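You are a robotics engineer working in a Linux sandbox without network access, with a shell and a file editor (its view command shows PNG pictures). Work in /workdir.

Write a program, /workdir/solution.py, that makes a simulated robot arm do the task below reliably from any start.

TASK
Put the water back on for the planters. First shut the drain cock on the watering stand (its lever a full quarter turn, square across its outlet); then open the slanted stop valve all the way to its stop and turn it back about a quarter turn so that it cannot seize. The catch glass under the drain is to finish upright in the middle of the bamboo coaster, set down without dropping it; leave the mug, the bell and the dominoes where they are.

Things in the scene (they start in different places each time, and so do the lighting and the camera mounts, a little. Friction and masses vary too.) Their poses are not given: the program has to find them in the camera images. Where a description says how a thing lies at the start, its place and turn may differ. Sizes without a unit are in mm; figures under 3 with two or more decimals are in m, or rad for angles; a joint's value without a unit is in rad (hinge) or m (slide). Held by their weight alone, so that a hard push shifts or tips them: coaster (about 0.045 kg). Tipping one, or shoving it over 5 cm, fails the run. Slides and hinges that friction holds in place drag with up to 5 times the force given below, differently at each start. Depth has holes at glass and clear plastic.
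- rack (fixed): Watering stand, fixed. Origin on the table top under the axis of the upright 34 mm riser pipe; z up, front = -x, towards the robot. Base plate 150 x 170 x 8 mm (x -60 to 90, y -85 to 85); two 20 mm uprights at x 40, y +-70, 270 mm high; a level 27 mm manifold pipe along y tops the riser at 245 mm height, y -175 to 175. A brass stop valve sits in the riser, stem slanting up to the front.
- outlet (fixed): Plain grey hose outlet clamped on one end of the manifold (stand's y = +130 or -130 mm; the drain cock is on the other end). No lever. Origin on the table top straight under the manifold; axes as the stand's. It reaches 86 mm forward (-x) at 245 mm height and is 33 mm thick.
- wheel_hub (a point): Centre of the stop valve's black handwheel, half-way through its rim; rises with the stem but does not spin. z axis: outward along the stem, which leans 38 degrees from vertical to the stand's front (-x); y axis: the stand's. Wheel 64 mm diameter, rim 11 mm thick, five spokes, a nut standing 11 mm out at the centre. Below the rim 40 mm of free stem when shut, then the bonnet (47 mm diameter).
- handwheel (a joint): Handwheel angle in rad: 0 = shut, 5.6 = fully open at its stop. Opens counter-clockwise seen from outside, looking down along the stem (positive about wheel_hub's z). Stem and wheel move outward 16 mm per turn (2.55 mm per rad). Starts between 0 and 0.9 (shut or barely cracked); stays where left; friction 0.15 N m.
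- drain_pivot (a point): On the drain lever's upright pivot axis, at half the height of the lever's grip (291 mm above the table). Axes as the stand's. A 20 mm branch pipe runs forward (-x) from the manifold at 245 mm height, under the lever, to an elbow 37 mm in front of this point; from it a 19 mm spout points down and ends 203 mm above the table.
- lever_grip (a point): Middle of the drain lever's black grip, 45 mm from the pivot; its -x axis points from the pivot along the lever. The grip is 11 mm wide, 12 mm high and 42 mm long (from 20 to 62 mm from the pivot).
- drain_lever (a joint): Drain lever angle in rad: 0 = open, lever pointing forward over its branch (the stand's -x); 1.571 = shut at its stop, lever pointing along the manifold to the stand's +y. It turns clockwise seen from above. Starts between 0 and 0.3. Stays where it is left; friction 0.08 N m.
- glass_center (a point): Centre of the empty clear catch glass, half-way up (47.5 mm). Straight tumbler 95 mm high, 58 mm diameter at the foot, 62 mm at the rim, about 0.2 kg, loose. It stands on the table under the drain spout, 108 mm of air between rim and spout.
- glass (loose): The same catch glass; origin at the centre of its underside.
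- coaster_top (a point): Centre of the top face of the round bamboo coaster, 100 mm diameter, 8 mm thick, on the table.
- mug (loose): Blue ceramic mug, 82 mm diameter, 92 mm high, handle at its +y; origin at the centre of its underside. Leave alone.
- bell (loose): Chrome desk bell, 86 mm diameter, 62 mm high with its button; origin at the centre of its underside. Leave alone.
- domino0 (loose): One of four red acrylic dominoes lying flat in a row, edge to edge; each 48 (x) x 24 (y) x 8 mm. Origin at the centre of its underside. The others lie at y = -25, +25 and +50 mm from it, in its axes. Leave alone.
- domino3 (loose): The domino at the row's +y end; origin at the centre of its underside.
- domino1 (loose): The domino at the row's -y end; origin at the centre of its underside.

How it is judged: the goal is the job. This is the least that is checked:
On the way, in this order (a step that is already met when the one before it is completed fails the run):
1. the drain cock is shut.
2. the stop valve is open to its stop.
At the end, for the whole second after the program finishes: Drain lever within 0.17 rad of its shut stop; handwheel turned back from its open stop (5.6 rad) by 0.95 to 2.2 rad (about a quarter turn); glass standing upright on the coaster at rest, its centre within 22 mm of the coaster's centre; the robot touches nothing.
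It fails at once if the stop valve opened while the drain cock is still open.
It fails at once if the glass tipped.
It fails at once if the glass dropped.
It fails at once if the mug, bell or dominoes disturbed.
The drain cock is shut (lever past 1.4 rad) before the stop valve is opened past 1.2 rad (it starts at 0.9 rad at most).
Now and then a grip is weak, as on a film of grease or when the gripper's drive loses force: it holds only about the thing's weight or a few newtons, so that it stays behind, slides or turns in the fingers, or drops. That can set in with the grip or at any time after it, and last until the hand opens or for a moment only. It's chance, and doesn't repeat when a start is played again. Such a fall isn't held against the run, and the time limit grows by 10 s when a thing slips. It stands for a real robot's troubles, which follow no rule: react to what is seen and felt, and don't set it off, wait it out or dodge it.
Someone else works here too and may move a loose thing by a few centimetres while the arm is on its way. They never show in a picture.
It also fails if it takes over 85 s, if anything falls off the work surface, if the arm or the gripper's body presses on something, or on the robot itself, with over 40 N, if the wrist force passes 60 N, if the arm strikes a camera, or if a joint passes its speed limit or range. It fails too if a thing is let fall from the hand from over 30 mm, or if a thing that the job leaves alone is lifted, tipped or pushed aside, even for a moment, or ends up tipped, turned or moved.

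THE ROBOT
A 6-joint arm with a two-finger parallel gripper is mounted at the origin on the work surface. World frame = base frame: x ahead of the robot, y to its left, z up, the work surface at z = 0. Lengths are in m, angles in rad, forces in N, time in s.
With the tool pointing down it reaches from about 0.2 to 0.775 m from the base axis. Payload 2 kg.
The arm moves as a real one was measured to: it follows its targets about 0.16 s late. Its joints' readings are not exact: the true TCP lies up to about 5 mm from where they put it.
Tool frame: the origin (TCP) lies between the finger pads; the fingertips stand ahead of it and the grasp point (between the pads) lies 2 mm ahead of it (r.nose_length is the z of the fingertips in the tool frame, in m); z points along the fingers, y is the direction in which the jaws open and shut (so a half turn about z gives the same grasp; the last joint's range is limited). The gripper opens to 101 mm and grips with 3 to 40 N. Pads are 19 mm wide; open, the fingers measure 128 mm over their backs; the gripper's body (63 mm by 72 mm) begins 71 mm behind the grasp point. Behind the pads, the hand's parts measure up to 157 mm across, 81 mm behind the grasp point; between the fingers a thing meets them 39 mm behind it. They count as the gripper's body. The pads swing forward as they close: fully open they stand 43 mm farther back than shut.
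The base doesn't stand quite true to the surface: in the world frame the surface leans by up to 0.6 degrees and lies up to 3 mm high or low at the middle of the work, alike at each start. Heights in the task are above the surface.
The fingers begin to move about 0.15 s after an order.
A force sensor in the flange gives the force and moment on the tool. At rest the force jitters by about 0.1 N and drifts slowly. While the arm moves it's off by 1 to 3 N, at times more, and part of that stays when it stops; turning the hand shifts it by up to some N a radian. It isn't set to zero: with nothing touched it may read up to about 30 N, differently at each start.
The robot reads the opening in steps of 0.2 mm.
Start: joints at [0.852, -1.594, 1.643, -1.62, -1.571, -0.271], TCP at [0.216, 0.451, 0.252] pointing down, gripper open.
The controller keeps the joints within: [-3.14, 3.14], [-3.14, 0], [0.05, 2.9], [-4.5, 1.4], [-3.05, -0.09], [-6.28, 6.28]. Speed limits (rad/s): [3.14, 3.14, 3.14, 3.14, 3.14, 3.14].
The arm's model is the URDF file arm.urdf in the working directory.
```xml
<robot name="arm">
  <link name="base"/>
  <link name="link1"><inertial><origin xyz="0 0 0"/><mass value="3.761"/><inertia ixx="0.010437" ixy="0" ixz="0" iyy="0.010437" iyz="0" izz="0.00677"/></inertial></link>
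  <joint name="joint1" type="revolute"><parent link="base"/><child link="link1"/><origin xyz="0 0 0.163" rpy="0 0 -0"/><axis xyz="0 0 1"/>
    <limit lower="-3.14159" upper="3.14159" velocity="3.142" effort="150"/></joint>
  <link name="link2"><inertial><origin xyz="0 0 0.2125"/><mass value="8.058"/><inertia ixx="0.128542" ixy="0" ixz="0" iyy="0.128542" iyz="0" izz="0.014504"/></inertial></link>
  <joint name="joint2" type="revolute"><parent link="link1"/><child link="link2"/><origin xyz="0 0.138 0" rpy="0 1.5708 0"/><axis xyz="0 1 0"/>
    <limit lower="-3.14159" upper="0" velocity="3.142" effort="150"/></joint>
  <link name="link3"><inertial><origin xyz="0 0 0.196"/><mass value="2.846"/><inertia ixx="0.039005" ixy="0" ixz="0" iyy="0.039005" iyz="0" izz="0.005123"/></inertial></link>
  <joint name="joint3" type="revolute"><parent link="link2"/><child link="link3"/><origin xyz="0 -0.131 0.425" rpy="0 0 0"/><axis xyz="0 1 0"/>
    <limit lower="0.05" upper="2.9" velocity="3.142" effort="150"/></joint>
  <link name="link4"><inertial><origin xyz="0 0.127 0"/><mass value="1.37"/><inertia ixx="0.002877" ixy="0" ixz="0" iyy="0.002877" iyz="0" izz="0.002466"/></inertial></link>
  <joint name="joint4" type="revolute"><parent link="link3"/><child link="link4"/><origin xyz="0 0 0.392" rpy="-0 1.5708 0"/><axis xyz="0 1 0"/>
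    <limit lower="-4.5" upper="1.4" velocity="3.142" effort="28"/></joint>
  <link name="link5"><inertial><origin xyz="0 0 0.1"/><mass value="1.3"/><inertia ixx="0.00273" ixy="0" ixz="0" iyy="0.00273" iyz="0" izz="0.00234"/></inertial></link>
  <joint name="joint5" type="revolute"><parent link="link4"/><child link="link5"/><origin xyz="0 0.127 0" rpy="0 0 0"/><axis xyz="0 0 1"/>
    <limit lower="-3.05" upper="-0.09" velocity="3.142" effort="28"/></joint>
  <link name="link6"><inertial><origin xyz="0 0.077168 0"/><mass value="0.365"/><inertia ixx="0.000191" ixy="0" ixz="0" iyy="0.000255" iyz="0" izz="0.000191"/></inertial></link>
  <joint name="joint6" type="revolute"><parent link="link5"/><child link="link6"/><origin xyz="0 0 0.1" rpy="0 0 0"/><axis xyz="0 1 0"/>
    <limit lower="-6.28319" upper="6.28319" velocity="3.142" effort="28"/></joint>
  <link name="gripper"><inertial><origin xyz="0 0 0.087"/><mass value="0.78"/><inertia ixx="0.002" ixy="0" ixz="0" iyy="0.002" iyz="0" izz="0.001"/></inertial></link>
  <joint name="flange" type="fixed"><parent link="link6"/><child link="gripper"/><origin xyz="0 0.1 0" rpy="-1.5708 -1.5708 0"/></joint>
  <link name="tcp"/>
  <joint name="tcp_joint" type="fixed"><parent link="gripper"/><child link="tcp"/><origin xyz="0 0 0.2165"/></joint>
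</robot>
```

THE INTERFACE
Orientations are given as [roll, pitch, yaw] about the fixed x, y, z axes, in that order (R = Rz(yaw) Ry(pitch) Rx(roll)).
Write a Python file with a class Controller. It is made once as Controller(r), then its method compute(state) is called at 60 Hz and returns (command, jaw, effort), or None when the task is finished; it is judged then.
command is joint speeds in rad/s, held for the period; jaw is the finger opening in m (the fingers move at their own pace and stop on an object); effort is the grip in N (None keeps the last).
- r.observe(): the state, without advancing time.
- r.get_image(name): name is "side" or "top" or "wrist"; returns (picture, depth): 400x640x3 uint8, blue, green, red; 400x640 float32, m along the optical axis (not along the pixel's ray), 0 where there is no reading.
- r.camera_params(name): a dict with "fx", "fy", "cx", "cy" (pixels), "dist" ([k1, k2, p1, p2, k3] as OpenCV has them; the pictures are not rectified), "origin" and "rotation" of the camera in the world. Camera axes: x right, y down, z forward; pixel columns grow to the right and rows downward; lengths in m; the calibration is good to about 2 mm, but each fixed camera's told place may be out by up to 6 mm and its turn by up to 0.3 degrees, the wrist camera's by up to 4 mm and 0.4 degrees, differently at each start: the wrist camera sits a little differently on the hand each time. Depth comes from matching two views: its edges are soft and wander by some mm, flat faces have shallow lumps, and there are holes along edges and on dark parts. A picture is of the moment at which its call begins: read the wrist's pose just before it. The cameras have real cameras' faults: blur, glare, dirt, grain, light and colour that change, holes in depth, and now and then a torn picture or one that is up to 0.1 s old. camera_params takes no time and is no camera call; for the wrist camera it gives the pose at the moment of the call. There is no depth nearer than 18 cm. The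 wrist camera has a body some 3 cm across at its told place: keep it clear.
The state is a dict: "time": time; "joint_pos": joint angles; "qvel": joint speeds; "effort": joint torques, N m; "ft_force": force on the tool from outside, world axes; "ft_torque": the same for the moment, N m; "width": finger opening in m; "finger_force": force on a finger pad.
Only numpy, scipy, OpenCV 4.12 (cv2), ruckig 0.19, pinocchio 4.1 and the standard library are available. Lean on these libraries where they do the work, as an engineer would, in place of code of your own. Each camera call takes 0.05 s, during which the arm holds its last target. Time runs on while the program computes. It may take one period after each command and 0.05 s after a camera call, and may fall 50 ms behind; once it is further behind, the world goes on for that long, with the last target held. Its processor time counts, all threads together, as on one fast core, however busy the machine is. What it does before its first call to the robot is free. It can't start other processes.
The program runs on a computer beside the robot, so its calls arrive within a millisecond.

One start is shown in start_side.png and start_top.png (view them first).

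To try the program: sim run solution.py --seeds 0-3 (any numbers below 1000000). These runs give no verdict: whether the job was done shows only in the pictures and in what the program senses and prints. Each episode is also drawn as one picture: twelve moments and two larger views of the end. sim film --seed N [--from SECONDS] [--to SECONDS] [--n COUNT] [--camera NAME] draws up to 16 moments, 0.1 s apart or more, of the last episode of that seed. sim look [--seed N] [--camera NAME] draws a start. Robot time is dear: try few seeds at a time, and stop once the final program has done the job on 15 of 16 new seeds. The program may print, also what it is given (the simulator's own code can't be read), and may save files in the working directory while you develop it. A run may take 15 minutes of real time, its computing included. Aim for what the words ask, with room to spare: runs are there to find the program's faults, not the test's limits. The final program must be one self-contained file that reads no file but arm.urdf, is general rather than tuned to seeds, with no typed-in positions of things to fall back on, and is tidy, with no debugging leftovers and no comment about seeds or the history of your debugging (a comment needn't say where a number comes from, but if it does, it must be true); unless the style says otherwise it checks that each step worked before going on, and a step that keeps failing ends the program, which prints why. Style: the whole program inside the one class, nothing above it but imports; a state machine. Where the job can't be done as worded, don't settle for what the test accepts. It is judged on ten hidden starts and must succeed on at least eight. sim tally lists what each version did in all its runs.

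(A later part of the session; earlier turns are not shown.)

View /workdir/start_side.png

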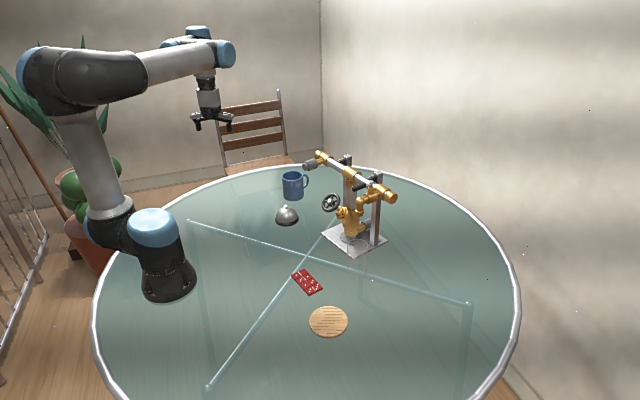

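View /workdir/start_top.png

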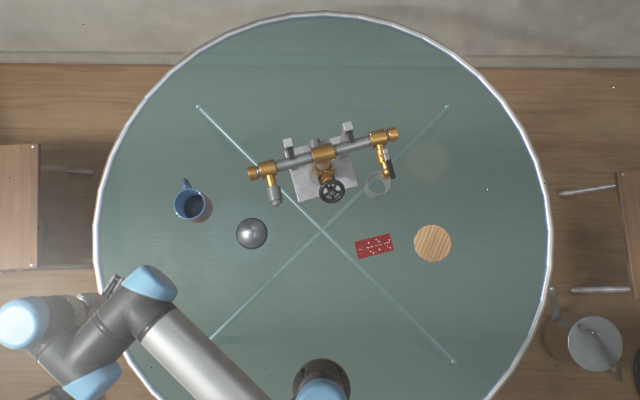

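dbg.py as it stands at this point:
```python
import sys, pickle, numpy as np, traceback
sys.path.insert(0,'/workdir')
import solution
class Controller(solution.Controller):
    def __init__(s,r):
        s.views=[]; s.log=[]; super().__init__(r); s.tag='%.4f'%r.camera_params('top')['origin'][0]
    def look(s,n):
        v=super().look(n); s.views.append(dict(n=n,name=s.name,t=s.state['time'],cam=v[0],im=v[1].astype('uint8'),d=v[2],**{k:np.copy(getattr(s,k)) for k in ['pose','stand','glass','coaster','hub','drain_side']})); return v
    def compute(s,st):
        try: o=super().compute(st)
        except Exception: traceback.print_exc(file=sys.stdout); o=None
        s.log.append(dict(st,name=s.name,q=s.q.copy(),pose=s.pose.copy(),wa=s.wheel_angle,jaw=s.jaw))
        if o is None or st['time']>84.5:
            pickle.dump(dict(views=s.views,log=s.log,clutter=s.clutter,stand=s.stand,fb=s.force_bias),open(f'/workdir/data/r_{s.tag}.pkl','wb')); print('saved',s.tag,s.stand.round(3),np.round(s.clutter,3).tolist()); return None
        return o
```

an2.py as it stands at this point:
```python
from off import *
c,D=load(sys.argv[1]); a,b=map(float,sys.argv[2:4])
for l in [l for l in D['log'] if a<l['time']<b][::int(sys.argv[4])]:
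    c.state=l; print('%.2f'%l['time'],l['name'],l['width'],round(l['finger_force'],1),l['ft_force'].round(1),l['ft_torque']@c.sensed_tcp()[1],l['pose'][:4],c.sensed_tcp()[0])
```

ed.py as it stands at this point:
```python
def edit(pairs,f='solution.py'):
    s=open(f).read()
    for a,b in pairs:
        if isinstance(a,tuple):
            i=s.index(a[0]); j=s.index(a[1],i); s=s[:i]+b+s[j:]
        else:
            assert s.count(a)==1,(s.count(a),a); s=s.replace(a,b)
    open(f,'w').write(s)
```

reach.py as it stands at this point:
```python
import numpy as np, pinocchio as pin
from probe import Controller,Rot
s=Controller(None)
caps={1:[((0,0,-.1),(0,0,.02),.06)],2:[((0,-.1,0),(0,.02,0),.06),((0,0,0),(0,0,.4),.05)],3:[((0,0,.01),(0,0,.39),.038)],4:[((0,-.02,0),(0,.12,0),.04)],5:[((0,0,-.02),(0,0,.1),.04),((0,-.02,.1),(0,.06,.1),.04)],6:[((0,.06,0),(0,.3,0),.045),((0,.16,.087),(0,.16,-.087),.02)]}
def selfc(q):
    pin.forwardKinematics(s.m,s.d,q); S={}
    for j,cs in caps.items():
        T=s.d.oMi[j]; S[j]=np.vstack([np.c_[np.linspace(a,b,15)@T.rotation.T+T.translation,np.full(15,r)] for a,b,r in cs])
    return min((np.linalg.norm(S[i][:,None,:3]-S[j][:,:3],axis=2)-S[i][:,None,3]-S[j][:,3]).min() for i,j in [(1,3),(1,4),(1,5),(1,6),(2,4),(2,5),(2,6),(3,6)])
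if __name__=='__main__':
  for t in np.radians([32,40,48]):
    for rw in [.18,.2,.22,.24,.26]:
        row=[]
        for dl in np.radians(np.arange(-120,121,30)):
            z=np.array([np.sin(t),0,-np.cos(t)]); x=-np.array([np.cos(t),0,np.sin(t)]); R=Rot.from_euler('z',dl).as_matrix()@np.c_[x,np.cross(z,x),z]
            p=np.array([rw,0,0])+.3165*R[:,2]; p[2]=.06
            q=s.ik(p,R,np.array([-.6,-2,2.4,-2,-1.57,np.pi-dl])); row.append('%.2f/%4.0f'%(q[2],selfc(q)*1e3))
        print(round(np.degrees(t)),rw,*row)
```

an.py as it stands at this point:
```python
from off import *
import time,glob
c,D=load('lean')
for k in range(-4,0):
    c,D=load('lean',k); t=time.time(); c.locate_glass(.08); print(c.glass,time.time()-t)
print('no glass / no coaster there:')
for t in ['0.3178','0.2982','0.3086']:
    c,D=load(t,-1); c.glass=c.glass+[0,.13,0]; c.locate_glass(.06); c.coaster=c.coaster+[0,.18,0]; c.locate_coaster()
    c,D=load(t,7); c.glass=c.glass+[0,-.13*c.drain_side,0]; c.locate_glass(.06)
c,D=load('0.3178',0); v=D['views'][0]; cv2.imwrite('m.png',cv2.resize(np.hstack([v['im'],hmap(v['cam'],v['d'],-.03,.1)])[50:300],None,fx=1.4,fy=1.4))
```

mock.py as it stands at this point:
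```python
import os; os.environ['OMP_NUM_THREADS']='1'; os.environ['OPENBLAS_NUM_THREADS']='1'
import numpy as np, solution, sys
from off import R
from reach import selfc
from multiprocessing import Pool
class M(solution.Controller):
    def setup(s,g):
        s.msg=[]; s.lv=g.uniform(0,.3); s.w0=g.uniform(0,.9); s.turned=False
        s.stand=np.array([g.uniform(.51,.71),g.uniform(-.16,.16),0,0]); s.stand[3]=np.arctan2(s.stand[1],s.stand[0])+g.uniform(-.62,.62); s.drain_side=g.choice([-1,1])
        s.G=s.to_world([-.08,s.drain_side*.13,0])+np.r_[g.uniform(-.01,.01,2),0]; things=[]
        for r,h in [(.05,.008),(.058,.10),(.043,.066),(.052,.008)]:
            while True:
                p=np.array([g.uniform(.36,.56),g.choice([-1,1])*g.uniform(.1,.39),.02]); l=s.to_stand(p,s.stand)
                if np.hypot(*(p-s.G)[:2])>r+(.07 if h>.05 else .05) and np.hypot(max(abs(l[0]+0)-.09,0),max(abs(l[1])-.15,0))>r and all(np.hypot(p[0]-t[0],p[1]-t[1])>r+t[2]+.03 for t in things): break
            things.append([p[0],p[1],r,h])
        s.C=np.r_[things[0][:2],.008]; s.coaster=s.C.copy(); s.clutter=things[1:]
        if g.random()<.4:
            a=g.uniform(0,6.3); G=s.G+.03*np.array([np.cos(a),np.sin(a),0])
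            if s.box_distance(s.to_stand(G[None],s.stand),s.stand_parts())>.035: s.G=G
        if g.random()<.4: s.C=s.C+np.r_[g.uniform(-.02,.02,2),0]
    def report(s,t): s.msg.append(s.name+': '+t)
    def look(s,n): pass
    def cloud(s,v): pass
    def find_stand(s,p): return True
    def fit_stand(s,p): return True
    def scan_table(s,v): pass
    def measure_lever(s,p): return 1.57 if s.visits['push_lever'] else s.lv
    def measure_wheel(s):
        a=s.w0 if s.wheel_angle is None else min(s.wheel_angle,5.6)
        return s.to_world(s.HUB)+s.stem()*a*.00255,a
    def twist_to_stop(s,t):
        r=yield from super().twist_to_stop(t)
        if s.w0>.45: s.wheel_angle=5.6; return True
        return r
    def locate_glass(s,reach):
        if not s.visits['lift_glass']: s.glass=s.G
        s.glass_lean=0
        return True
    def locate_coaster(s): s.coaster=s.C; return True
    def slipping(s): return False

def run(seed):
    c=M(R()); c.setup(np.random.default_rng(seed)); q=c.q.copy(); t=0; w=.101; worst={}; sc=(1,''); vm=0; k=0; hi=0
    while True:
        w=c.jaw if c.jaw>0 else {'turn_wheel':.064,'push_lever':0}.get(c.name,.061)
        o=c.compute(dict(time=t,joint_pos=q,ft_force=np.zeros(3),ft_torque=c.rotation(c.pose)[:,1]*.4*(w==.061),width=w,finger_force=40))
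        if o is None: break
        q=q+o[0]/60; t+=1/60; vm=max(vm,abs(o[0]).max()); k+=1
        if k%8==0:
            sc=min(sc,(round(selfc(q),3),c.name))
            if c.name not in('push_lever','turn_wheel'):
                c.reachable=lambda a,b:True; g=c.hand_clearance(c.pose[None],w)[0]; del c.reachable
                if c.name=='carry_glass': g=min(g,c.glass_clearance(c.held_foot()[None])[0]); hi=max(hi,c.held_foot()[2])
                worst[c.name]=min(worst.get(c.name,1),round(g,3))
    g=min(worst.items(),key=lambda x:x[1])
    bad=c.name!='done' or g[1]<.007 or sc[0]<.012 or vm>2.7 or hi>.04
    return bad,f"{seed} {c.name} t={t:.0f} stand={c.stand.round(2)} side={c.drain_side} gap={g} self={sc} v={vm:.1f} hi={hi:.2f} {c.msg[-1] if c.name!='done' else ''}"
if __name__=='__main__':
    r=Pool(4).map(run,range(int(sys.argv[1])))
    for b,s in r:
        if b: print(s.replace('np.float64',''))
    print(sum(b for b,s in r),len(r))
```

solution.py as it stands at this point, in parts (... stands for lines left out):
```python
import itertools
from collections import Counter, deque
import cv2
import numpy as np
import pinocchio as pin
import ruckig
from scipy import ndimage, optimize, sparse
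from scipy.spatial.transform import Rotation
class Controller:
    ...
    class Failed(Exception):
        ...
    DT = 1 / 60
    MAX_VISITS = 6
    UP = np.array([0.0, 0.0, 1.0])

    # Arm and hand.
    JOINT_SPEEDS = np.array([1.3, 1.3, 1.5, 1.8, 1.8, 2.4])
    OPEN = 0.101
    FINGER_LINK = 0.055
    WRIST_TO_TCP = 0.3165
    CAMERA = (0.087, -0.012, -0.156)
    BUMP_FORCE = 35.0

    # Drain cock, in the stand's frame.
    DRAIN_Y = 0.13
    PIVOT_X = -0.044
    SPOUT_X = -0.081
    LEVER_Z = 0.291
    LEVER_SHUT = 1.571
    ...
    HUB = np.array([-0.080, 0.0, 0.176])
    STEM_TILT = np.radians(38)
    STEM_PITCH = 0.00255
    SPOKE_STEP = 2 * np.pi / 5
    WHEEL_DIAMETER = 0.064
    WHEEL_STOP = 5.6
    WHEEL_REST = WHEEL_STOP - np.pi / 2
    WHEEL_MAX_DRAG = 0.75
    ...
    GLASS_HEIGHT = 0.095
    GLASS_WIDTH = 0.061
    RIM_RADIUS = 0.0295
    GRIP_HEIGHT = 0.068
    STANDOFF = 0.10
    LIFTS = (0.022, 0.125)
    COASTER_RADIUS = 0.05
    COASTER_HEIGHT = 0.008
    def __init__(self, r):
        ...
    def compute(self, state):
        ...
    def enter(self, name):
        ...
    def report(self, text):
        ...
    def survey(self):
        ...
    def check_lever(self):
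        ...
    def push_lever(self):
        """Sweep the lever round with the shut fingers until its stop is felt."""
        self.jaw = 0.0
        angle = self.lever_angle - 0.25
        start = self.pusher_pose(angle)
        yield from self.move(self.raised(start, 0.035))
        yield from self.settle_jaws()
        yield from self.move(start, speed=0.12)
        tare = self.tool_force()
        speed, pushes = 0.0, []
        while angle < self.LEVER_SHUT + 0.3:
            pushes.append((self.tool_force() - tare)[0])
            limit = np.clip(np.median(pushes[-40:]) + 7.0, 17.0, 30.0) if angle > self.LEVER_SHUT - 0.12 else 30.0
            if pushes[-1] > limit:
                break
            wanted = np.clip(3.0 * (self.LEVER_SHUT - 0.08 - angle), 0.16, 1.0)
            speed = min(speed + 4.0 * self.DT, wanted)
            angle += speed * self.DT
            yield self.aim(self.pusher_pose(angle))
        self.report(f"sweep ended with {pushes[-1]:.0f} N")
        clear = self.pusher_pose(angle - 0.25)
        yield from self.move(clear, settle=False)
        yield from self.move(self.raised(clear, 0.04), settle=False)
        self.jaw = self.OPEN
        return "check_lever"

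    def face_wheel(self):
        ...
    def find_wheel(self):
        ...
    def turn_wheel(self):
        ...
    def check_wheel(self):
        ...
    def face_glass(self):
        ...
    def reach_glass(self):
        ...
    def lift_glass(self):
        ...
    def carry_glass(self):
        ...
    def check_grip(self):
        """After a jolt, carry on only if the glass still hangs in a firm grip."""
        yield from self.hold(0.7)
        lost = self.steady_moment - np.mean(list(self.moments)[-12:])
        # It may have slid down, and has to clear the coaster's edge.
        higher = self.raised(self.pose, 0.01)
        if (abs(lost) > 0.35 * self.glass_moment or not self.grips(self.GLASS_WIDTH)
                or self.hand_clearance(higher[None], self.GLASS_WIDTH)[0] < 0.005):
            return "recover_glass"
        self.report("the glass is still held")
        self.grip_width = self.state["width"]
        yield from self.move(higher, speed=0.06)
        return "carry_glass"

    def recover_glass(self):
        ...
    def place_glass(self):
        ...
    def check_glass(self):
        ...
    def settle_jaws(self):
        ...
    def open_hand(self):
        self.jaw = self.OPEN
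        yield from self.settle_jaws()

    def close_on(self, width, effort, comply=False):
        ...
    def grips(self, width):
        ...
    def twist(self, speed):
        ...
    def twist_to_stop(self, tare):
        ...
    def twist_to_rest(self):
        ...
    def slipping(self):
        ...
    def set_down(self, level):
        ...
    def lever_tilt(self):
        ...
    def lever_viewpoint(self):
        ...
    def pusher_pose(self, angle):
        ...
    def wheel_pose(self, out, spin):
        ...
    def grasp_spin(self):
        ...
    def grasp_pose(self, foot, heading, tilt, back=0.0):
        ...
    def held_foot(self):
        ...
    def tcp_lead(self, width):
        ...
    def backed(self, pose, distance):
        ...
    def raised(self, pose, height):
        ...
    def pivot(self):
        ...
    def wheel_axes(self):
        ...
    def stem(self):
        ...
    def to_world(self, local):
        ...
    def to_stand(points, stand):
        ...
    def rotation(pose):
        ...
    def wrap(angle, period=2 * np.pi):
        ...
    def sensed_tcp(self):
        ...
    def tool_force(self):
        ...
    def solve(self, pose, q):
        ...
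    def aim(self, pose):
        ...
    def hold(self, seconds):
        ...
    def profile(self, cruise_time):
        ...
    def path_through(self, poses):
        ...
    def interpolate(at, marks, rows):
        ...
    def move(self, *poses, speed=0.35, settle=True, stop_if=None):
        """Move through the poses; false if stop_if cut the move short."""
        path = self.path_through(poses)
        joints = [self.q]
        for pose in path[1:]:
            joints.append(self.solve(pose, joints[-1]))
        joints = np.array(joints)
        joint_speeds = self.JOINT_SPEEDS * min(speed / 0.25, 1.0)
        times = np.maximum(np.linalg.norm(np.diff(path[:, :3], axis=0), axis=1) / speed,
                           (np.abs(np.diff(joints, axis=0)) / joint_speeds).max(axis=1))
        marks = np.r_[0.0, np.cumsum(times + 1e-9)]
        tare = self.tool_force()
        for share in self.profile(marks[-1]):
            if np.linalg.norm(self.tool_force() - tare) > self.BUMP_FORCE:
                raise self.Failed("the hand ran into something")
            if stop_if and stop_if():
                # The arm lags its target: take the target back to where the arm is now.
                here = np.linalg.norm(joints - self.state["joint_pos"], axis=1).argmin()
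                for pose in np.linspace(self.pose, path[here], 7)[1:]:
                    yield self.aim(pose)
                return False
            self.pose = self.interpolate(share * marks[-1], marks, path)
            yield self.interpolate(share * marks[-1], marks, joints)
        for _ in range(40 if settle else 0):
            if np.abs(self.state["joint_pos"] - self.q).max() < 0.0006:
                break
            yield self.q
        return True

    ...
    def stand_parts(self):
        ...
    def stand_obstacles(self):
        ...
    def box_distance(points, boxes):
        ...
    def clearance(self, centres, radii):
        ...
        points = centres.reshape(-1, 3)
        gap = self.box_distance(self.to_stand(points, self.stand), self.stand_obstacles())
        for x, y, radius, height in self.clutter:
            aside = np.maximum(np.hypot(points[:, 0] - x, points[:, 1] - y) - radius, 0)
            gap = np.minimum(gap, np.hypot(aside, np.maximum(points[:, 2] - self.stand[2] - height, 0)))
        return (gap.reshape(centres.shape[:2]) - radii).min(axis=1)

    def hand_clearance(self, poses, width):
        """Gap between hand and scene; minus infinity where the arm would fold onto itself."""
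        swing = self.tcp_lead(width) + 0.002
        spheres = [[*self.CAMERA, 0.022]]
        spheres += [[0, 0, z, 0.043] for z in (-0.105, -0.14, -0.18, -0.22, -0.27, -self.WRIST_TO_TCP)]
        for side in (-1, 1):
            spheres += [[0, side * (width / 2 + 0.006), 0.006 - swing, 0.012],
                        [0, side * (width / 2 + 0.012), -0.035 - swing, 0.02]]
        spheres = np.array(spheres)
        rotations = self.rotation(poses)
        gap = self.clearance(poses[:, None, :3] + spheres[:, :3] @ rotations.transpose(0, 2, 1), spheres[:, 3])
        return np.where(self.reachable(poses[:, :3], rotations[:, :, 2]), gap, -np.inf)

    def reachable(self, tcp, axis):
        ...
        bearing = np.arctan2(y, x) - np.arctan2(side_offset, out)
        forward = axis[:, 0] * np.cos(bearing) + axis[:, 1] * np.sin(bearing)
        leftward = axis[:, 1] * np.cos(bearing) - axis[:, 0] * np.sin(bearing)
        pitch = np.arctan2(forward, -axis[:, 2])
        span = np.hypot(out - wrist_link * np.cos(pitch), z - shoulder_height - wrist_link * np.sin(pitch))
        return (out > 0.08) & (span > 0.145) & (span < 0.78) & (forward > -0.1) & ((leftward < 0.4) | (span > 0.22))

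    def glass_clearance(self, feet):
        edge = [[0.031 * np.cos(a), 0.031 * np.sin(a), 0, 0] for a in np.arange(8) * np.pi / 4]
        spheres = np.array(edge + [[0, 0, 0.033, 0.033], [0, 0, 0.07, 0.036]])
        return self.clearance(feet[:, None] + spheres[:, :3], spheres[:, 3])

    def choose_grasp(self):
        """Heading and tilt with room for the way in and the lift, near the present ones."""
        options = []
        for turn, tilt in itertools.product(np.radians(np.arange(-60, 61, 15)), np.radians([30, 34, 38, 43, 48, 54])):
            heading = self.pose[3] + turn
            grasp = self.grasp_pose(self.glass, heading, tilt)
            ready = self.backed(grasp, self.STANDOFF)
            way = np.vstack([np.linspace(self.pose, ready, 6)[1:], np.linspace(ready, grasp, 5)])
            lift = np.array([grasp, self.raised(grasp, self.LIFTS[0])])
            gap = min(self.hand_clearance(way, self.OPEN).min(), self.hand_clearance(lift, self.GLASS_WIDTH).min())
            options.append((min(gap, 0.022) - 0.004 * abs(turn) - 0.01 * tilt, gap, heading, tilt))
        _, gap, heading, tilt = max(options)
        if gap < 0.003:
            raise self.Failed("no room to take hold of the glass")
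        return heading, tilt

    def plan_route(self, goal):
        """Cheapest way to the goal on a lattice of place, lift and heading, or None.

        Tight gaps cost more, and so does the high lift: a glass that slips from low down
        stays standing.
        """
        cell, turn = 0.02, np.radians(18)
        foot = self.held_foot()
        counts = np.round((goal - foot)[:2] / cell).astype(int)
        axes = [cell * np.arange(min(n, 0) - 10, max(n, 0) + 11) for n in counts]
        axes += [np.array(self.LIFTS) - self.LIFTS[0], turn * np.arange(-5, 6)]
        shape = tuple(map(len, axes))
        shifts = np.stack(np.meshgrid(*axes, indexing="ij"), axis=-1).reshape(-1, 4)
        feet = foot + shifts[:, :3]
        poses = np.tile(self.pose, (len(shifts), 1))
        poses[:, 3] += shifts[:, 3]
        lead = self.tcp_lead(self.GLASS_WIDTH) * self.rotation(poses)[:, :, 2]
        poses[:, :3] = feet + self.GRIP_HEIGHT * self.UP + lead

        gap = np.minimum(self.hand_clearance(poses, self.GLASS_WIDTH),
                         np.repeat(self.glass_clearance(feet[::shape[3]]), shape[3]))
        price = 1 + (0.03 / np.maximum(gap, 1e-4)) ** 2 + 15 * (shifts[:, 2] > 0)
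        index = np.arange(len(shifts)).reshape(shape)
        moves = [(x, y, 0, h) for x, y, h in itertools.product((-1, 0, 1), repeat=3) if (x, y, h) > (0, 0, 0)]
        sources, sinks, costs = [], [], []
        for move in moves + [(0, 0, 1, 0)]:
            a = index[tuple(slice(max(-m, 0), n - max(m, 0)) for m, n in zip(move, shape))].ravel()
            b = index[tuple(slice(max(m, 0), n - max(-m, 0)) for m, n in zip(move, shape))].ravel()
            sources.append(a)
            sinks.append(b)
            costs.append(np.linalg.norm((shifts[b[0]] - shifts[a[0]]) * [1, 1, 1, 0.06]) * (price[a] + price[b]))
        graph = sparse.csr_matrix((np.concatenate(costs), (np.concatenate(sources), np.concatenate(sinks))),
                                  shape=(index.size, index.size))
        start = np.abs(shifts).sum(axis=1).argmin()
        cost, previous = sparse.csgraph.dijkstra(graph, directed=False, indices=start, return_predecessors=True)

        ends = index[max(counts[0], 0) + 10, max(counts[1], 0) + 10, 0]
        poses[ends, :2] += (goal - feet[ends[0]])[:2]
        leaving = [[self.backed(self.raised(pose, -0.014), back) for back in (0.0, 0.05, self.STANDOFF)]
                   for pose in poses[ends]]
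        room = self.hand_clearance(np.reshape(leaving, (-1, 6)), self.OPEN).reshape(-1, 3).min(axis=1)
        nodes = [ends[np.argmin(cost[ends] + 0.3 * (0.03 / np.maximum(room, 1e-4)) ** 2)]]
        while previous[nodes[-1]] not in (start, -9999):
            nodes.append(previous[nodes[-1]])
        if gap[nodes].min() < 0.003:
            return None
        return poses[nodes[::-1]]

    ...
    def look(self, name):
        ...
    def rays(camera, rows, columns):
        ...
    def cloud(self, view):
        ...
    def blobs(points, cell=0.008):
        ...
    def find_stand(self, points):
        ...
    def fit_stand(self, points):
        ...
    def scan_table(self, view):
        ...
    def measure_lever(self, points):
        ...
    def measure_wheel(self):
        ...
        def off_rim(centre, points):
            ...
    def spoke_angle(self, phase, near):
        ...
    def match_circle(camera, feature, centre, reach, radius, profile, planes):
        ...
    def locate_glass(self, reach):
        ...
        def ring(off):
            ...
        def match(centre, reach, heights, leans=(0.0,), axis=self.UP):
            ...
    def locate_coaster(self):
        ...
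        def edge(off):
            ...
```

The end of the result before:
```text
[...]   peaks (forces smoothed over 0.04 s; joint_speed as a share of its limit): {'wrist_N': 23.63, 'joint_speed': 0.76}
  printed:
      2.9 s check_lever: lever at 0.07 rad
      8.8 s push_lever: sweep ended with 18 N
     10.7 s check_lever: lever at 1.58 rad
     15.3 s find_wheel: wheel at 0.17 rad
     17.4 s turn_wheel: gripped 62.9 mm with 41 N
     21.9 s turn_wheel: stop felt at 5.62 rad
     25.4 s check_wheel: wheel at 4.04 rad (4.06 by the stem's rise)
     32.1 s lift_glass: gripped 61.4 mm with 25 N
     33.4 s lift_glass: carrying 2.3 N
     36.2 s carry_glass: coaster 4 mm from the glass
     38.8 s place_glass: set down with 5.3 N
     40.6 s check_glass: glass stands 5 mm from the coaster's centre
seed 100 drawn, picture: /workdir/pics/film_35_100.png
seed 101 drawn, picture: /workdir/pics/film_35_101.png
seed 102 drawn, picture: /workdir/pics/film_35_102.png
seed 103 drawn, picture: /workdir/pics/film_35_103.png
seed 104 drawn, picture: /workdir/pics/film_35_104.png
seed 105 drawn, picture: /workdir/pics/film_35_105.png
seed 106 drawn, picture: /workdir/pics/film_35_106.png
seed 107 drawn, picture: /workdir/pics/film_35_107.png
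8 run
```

```bash
cd /workdir; sim run dbg.py --seeds 101 | tail -5; t=$(ls -t data | head -1); python3 an2.py ${t:2:6} 8.3 9.2 2
```

View /workdir/pics/film_35_103.png

```text
      8.7 s push_lever: sweep ended with 17 N
      9.1 s push_lever: giving up: the hand ran into something
    saved 0.3132 [ 0.595  0.015  0.003 -0.245] [[0.383, -0.117, 0.043, 0.06], [0.451, -0.319, 0.059, 0.093], [0.251, 0.246, 0.051, 0.008]]
seed 101 drawn, picture: /workdir/pics/film_36_101.png
1 run
8.32 push_lever 0.0 10.5 [-18.  -12.9   3.9] [ 2.088  6.591 -0.346] [ 0.583  0.201  0.297 -0.245] [0.58  0.201 0.297]
8.35 push_lever 0.0 11.1 [-19.  -12.7   4. ] [ 2.113  6.966 -0.378] [ 0.584  0.201  0.297 -0.245] [0.58  0.201 0.297]
8.38 push_lever -0.0 11.7 [-19.1 -12.2   4.1] [ 2.145  7.391 -0.37 ] [ 0.584  0.201  0.297 -0.245] [0.58  0.201 0.297]
8.42 push_lever -0.0 12.4 [-21.  -12.1   4.8] [ 2.263  7.824 -0.409] [ 0.584  0.201  0.297 -0.245] [0.581 0.201 0.297]
8.45 push_lever -0.0 13.1 [-23.  -12.    5.5] [ 2.376  8.27  -0.424] [ 0.584  0.201  0.297 -0.245] [0.581 0.201 0.297]
8.48 push_lever -0.0 13.8 [-25.2 -12.3   5.6] [ 2.491  8.696 -0.465] [ 0.585  0.201  0.297 -0.245] [0.581 0.201 0.297]
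8.52 push_lever -0.0 14.5 [-26.3 -12.    6.6] [ 2.621  9.154 -0.455] [ 0.585  0.201  0.297 -0.245] [0.581 0.201 0.297]
8.55 push_lever -0.0 15.2 [-27.5 -12.    7. ] [ 2.758  9.611 -0.479] [ 0.585  0.201  0.297 -0.245] [0.581 0.202 0.297]
8.58 push_lever -0.0 15.9 [-29.6 -11.2   7.4] [ 2.91  10.048 -0.476] [ 0.586  0.201  0.297 -0.245] [0.581 0.202 0.297]
8.62 push_lever -0.0 16.7 [-30.9 -11.1   7.2] [ 2.957 10.453 -0.516] [ 0.586  0.201  0.297 -0.245] [0.581 0.202 0.297]
8.65 push_lever -0.0 17.5 [-32.9 -11.5   6.7] [ 3.122 10.88  -0.546] [ 0.586  0.201  0.297 -0.245] [0.581 0.202 0.297]
8.68 push_lever -0.0 18.2 [-34.1 -11.4   7.1] [ 3.281 11.339 -0.548] [ 0.586  0.201  0.297 -0.245] [0.581 0.202 0.296]
8.72 push_lever -0.0 19.0 [-35.2 -10.9   7.7] [ 3.454 11.806 -0.543] [ 0.586  0.201  0.297 -0.245] [0.582 0.202 0.296]
8.75 push_lever 0.0 19.7 [-36.7 -10.7   8.1] [ 3.624 12.236 -0.531] [ 0.586  0.201  0.297 -0.245] [0.582 0.202 0.296]
8.78 push_lever 0.0 20.3 [-38.3 -10.1   8.6] [ 3.759 12.587 -0.524] [ 0.586  0.201  0.297 -0.245] [0.582 0.202 0.296]
8.82 push_lever 0.0 20.6 [-38.6  -9.8   8.7] [ 3.861 12.752 -0.518] [ 0.584  0.201  0.297 -0.245] [0.582 0.202 0.296]
8.85 push_lever 0.0 20.3 [-38.   -9.7   8.8] [ 3.805 12.555 -0.502] [ 0.583  0.201  0.297 -0.245] [0.582 0.202 0.296]
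8.88 push_lever 0.0 18.9 [-35.4 -10.    8.2] [ 3.522 11.735 -0.476] [ 0.581  0.201  0.297 -0.245] [0.582 0.202 0.296]
8.92 push_lever -0.0 17.2 [-31.8 -10.4   7.5] [ 3.067 10.697 -0.498] [ 0.579  0.2    0.297 -0.245] [0.582 0.202 0.296]
8.95 push_lever -0.0 14.5 [-25.9 -11.1   6.2] [ 2.472  9.088 -0.441] [ 0.578  0.2    0.297 -0.245] [0.581 0.202 0.296]
8.98 push_lever -0.0 11.2 [-19.3 -11.2   3.9] [ 1.68   7.052 -0.409] [ 0.576  0.2    0.297 -0.245] [0.581 0.202 0.297]
9.02 push_lever -0.0 7.6 [-12.2 -11.9   2.4] [ 0.913  4.769 -0.367] [ 0.575  0.2    0.297 -0.245] [0.58  0.201 0.297]
9.05 push_lever -0.0 3.9 [ -3.8 -10.2  -1.3] [-0.274  2.46  -0.3  ] [ 0.574  0.2    0.297 -0.245] [0.579 0.201 0.297]
```

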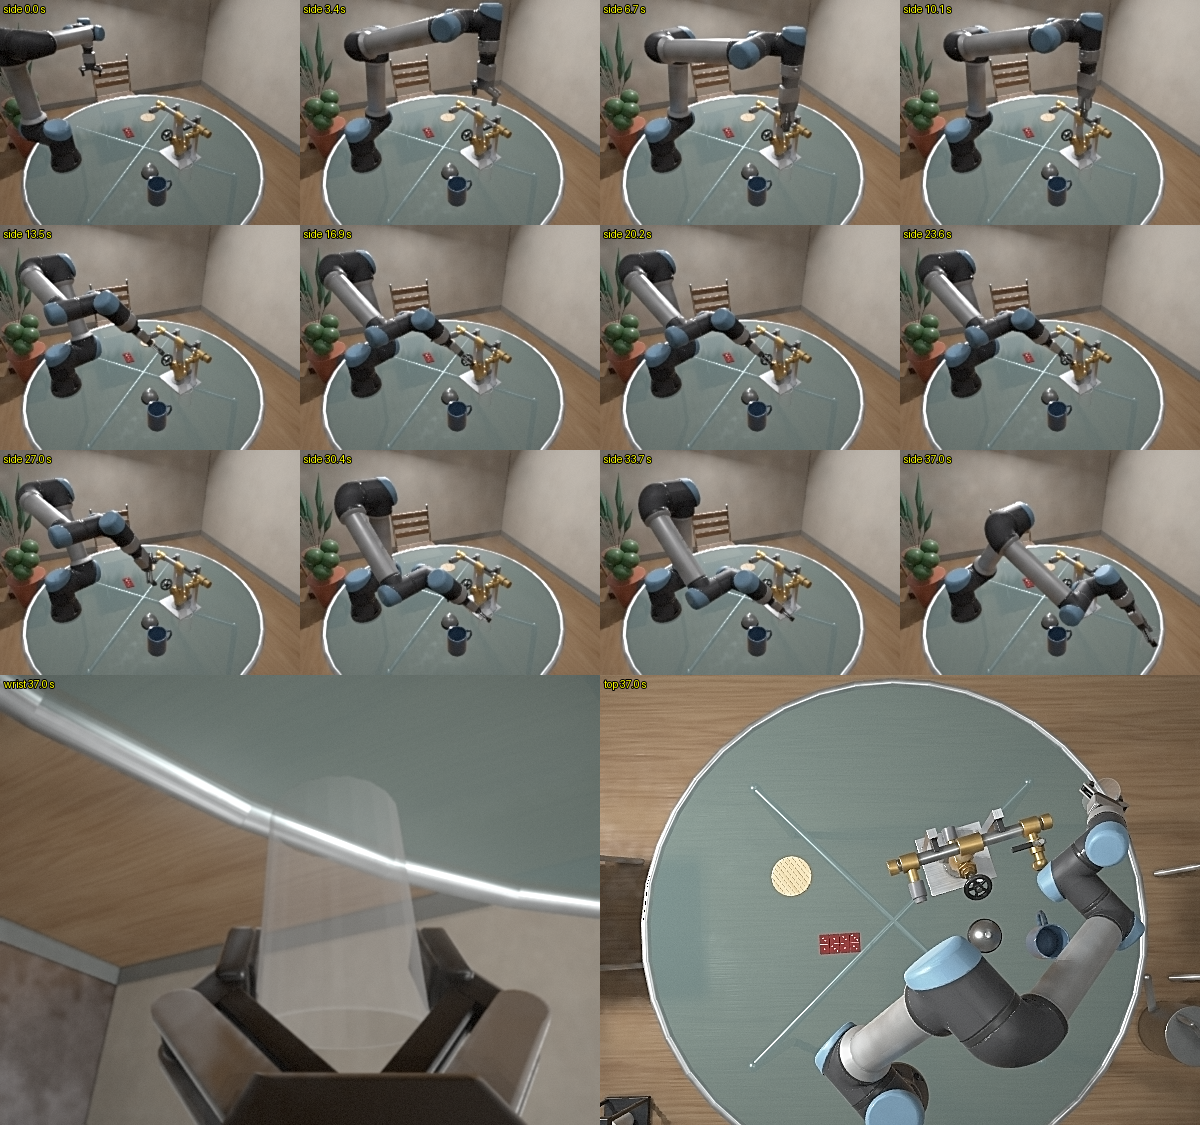

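```bash
cd /workdir; python3 an2.py 0.3132 5 8.3 14; python3 - <<'E'
from ed import edit
edit([
(("        tare = self.tool_force()\n        speed, pushes","        self.jaw = self.OPEN\n        return \"check_lever\""),
'''        # The push is read from the wrist's moment, which drifts less than its force in a turn.
        tare = self.moments[-1]
        speed, pushes = 0.0, []
        while angle < self.LEVER_SHUT + 0.3:
            pushes.append((self.moments[-1] - tare) / self.WRIST_TO_TCP)
            at_stop = angle > self.LEVER_SHUT - 0.12 and pushes[-1] > max(np.median(pushes[-40:]) + 6.0, 15.0)
            if at_stop or pushes[-1] > 26.0:
                break
            wanted = np.clip(3.0 * (self.LEVER_SHUT - 0.08 - angle), 0.16, 1.0)
            speed = min(speed + 4.0 * self.DT, wanted)
            angle += speed * self.DT
            yield self.aim(self.pusher_pose(angle))
        self.report(f"sweep ended with {pushes[-1]:.0f} N")
        for back in np.linspace(0.0, 0.25, 19)[1:]:
            yield self.aim(self.pusher_pose(angle - back))
        yield from self.hold(0.1)
        yield from self.move(self.raised(self.pose, 0.04), settle=False)
'''),
('''        tare = self.tool_force()
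        for share in self.profile(marks[-1]):
            if np.linalg.norm(self.tool_force() - tare) > self.BUMP_FORCE:
''','''        forces = deque(maxlen=20)
        for share in self.profile(marks[-1]):
            forces.append(self.tool_force())
            if np.linalg.norm(forces[-1] - forces[0]) > self.BUMP_FORCE:
'''),
("BUMP_FORCE = 35.0","BUMP_FORCE = 30.0"),
(("    def hand_clearance","    def glass_clearance"),
'''    def robot_clearance(self, poses, width):
        """Gap between robot and scene for each hand pose; minus infinity if out of reach."""
        swing = self.tcp_lead(width) + 0.002
        spheres = [[*self.CAMERA, 0.022]]
        spheres += [[0, 0, z, 0.043] for z in (-0.105, -0.14, -0.18, -0.22, -0.27)]
        for side in (-1, 1):
            spheres += [[0, side * (width / 2 + 0.006), 0.006 - swing, 0.012],
                        [0, side * (width / 2 + 0.012), -0.035 - swing, 0.02]]
        spheres = np.array(spheres)
        rotations = self.rotation(poses)
        hand = self.clearance(poses[:, None, :3] + spheres[:, :3] @ rotations.transpose(0, 2, 1), spheres[:, 3])
        arm, reachable = self.arm_shape(poses[:, :3], rotations[:, :, 2])
        return np.where(reachable, np.minimum(hand, self.clearance(arm, 0.065)), -np.inf)

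    def arm_shape(self, tcp, axis):
        """Points along wrist and forearm, and whether the arm is neither folded up nor stretched."""
        shoulder_height, upper_arm, forearm, side_offset, wrist_link = 0.163, 0.425, 0.392, 0.134, 0.1
        wrist = tcp - self.WRIST_TO_TCP * axis
        x, y, z = wrist.T
        out = np.sqrt(np.maximum(x ** 2 + y ** 2 - side_offset ** 2, 0))
        bearing = np.arctan2(y, x) - np.arctan2(side_offset, out)
        ahead = np.c_[np.cos(bearing), np.sin(bearing), np.zeros(len(tcp))]
        left = np.cross(self.UP, ahead)
        forward, leftward = (axis * ahead).sum(axis=1), (axis * left).sum(axis=1)

        def along(elevation):
            return np.cos(elevation)[:, None] * ahead + np.sin(elevation)[:, None] * self.UP

        knuckle = wrist - wrist_link * along(np.arctan2(forward, -axis[:, 2]))
        reach, rise = (knuckle * ahead).sum(axis=1), knuckle[:, 2] - shoulder_height
        span = np.hypot(reach, rise)
        bend = np.arccos(np.clip((span ** 2 + forearm ** 2 - upper_arm ** 2) / (2 * span * forearm), -1, 1))
        to_elbow = -along(np.arctan2(rise, reach) - bend)
        points = [wrist, (wrist + knuckle) / 2, knuckle, knuckle - side_offset / 2 * left]
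        points += [knuckle - side_offset * left + length * to_elbow for length in (0.0, 0.08, 0.16, 0.24)]
        folded = (out < 0.08) | (span < 0.145) | (forward < -0.1) | ((leftward > 0.4) & (span < 0.22))
        return np.stack(points, axis=1), ~folded & (span < 0.78)

'''),
("        price = 1 + (0.03","        # Stay on the robot's side of the stand, and so over the table.\n        farthest = max(np.hypot(*foot[:2]), np.hypot(*goal[:2])) + 0.05\n        gap[np.hypot(feet[:, 0], feet[:, 1]) > farthest] = -np.inf\n        price = 1 + (0.03"),
("cell, turn = 0.02, np.radians(18)","cell, margin, turn = 0.02, 9, np.radians(18)"),
("min(n, 0) - 10, max(n, 0) + 11)","min(n, 0) - margin, max(n, 0) + margin + 1)"),
("max(counts[0], 0) + 10, max(counts[1], 0) + 10, 0]","max(counts[0], 0) + margin, max(counts[1], 0) + margin, 0]"),
])
s=open('solution.py').read().replace('self.hand_clearance','self.robot_clearance').replace("x, y, z = wrist.T","x, y, _ = wrist.T"); open('solution.py','w').write(s)
s=open('mock.py').read().replace("c.reachable=lambda a,b:True; g=c.hand_clearance(c.pose[None],w)[0]; del c.reachable","c.arm_shape=lambda a,b:(M.arm_shape(c,a,b)[0],True); g=c.robot_clearance(c.pose[None],w)[0]; del c.arm_shape; g=min(g,armc(c,q))")
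s=s.replace("def run(seed)",'''import reach,pinocchio as pin
def armc(c,q):
    pin.forwardKinematics(reach.s.m,reach.s.d,q); S=[]
    for j in (2,3,4,5):
        T=reach.s.d.oMi[j]; S+=[np.c_[np.linspace(a,b,15)@T.rotation.T+T.translation,np.full(15,r+.005)] for a,b,r in reach.caps[j]]
    S=np.vstack(S); return c.clearance(S[None,:,:3],S[:,3])[0]
def run(seed)''').replace("g.uniform(.51,.71),g.uniform(-.16,.16)","g.uniform(.51,.71),g.uniform(-.22,.22)").replace("g.uniform(.36,.56)","g.uniform(.28,.58)")
open('mock.py','w').write(s)
E
cat > an.py <<'E'
from mock import *
c=M(R()); q=np.array([.3,-1.7,2.,-2.5,-1.2,0]); c.state['joint_pos']=q; p,Rm=c.sensed_tcp(); print(c.arm_shape(p[None],Rm[None,:,2])); print([c.data.oMi[j].translation for j in (3,4,5,6)])
E
python3 an.py; python3 mock.py 400
```

```text
5.02 push_lever -0.0 0.0 [  7.4 -12.8  -1.9] [-0.128 -0.26  -0.586] [ 0.535  0.143  0.297 -0.245] [0.535 0.143 0.298]
5.25 push_lever -0.0 0.0 [  8.4 -13.5  -1.3] [-0.139 -0.248 -0.647] [ 0.535  0.145  0.297 -0.245] [0.535 0.144 0.297]
5.48 push_lever -0.0 0.0 [  8.1 -13.9  -3.9] [-0.126 -0.276 -0.639] [ 0.534  0.156  0.297 -0.245] [0.534 0.148 0.297]
5.72 push_lever -0.0 2.1 [  5.2 -16.   -0.8] [-0.285  1.092 -0.672] [ 0.537  0.167  0.297 -0.245] [0.535 0.158 0.297]
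5.95 push_lever -0.0 2.1 [  1.4 -18.1   0.2] [-0.338  1.119 -0.683] [ 0.541  0.177  0.297 -0.245] [0.538 0.169 0.297]
6.18 push_lever 0.0 2.1 [  2.3 -15.5   0.6] [-0.171  1.184 -0.639] [ 0.548  0.186  0.297 -0.245] [0.543 0.18  0.297]
6.42 push_lever 0.0 2.1 [  1.8 -17.4   0.5] [ 0.018  1.211 -0.607] [ 0.557  0.194  0.297 -0.245] [0.551 0.188 0.297]
6.65 push_lever 0.0 2.0 [  0.8 -15.9   2.1] [ 0.268  1.226 -0.487] [ 0.567  0.198  0.297 -0.245] [0.56  0.195 0.297]
6.88 push_lever 0.0 1.9 [ -0.6 -15.3   1.5] [ 0.433  1.173 -0.465] [ 0.572  0.2    0.297 -0.245] [0.568 0.198 0.297]
7.12 push_lever 0.0 1.8 [ -0.  -14.5   0.6] [ 0.581  1.148 -0.369] [ 0.574  0.2    0.297 -0.245] [0.572 0.199 0.297]
7.35 push_lever 0.0 1.8 [ -1.5 -14.    0.3] [ 0.577  1.151 -0.364] [ 0.576  0.2    0.297 -0.245] [0.574 0.2   0.297]
7.58 push_lever 0.0 1.8 [ -1.  -14.4   0.6] [ 0.611  1.151 -0.37 ] [ 0.578  0.201  0.297 -0.245] [0.576 0.2   0.297]
7.82 push_lever 0.0 1.8 [  0.2 -13.7   0.3] [ 0.616  1.189 -0.313] [ 0.579  0.201  0.297 -0.245] [0.578 0.201 0.297]
8.05 push_lever 0.0 5.6 [ -9.1 -13.8   2.8] [ 1.274  3.549 -0.239] [ 0.581  0.201  0.297 -0.245] [0.579 0.201 0.297]
8.28 push_lever 0.0 9.9 [-17.5 -13.8   4.4] [ 2.075  6.229 -0.338] [ 0.583  0.201  0.297 -0.245] [0.58  0.201 0.297]
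(array([[[0.343, 0.246, 0.527],
        [0.304, 0.234, 0.498],
        [0.266, 0.223, 0.469],
        [0.286, 0.158, 0.469],
        [0.305, 0.094, 0.469],
        [0.232, 0.072, 0.492],
        [0.159, 0.049, 0.516],
        [0.086, 0.027, 0.54 ]]]), array([ True]))
[array([-0.054, -0.009,  0.584]), array([0.303, 0.101, 0.469]), array([0.266, 0.223, 0.469]), array([0.343, 0.246, 0.527])]
181 done t=37 stand=[0.6  0.04 0.   0.55] side=-1 gap=('reach_glass', (0.004)) self=((0.032), 'carry_glass') v=2.4 hi=0.02 
200 done t=37 stand=[ 0.52 -0.14  0.   -0.18] side=-1 gap=('place_glass', (0.003)) self=((0.029), 'carry_glass') v=2.4 hi=0.02 
246 reach_glass t=75 stand=[0.67 0.1  0.   0.48] side=-1 gap=('lift_glass', (0.023)) self=((0.09), 'check_lever') v=2.4 hi=0.00 reach_glass: giving up: still no success after 6 tries
269 done t=44 stand=[ 0.56  0.17  0.   -0.18] side=1 gap=('carry_glass', (0.019)) self=((0.021), 'carry_glass') v=2.4 hi=0.13 
319 done t=41 stand=[ 0.57 -0.1   0.   -0.34] side=1 gap=('carry_glass', (0.014)) self=((0.064), 'face_glass') v=2.4 hi=0.12 
335 reach_glass t=75 stand=[ 0.56 -0.05  0.    0.46] side=-1 gap=('check_lever', (0.018)) self=((0.09), 'check_lever') v=2.4 hi=0.00 reach_glass: giving up: still no success after 6 tries
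351 done t=39 stand=[0.54 0.02 0.   0.14] side=1 gap=('check_lever', (0.018)) self=((0.032), 'carry_glass') v=2.4 hi=0.12 
352 reach_glass t=72 stand=[0.67 0.07 0.   0.64] side=-1 gap=('lift_glass', (0.009)) self=((0.09), 'survey') v=2.4 hi=0.00 reach_glass: giving up: still no success after 6 tries
359 reach_glass t=72 stand=[0.59 0.2  0.   0.72] side=-1 gap=('lift_glass', (0.026)) self=((0.09), 'check_lever') v=2.4 hi=0.00 reach_glass: giving up: still no success after 6 tries
9 400
```

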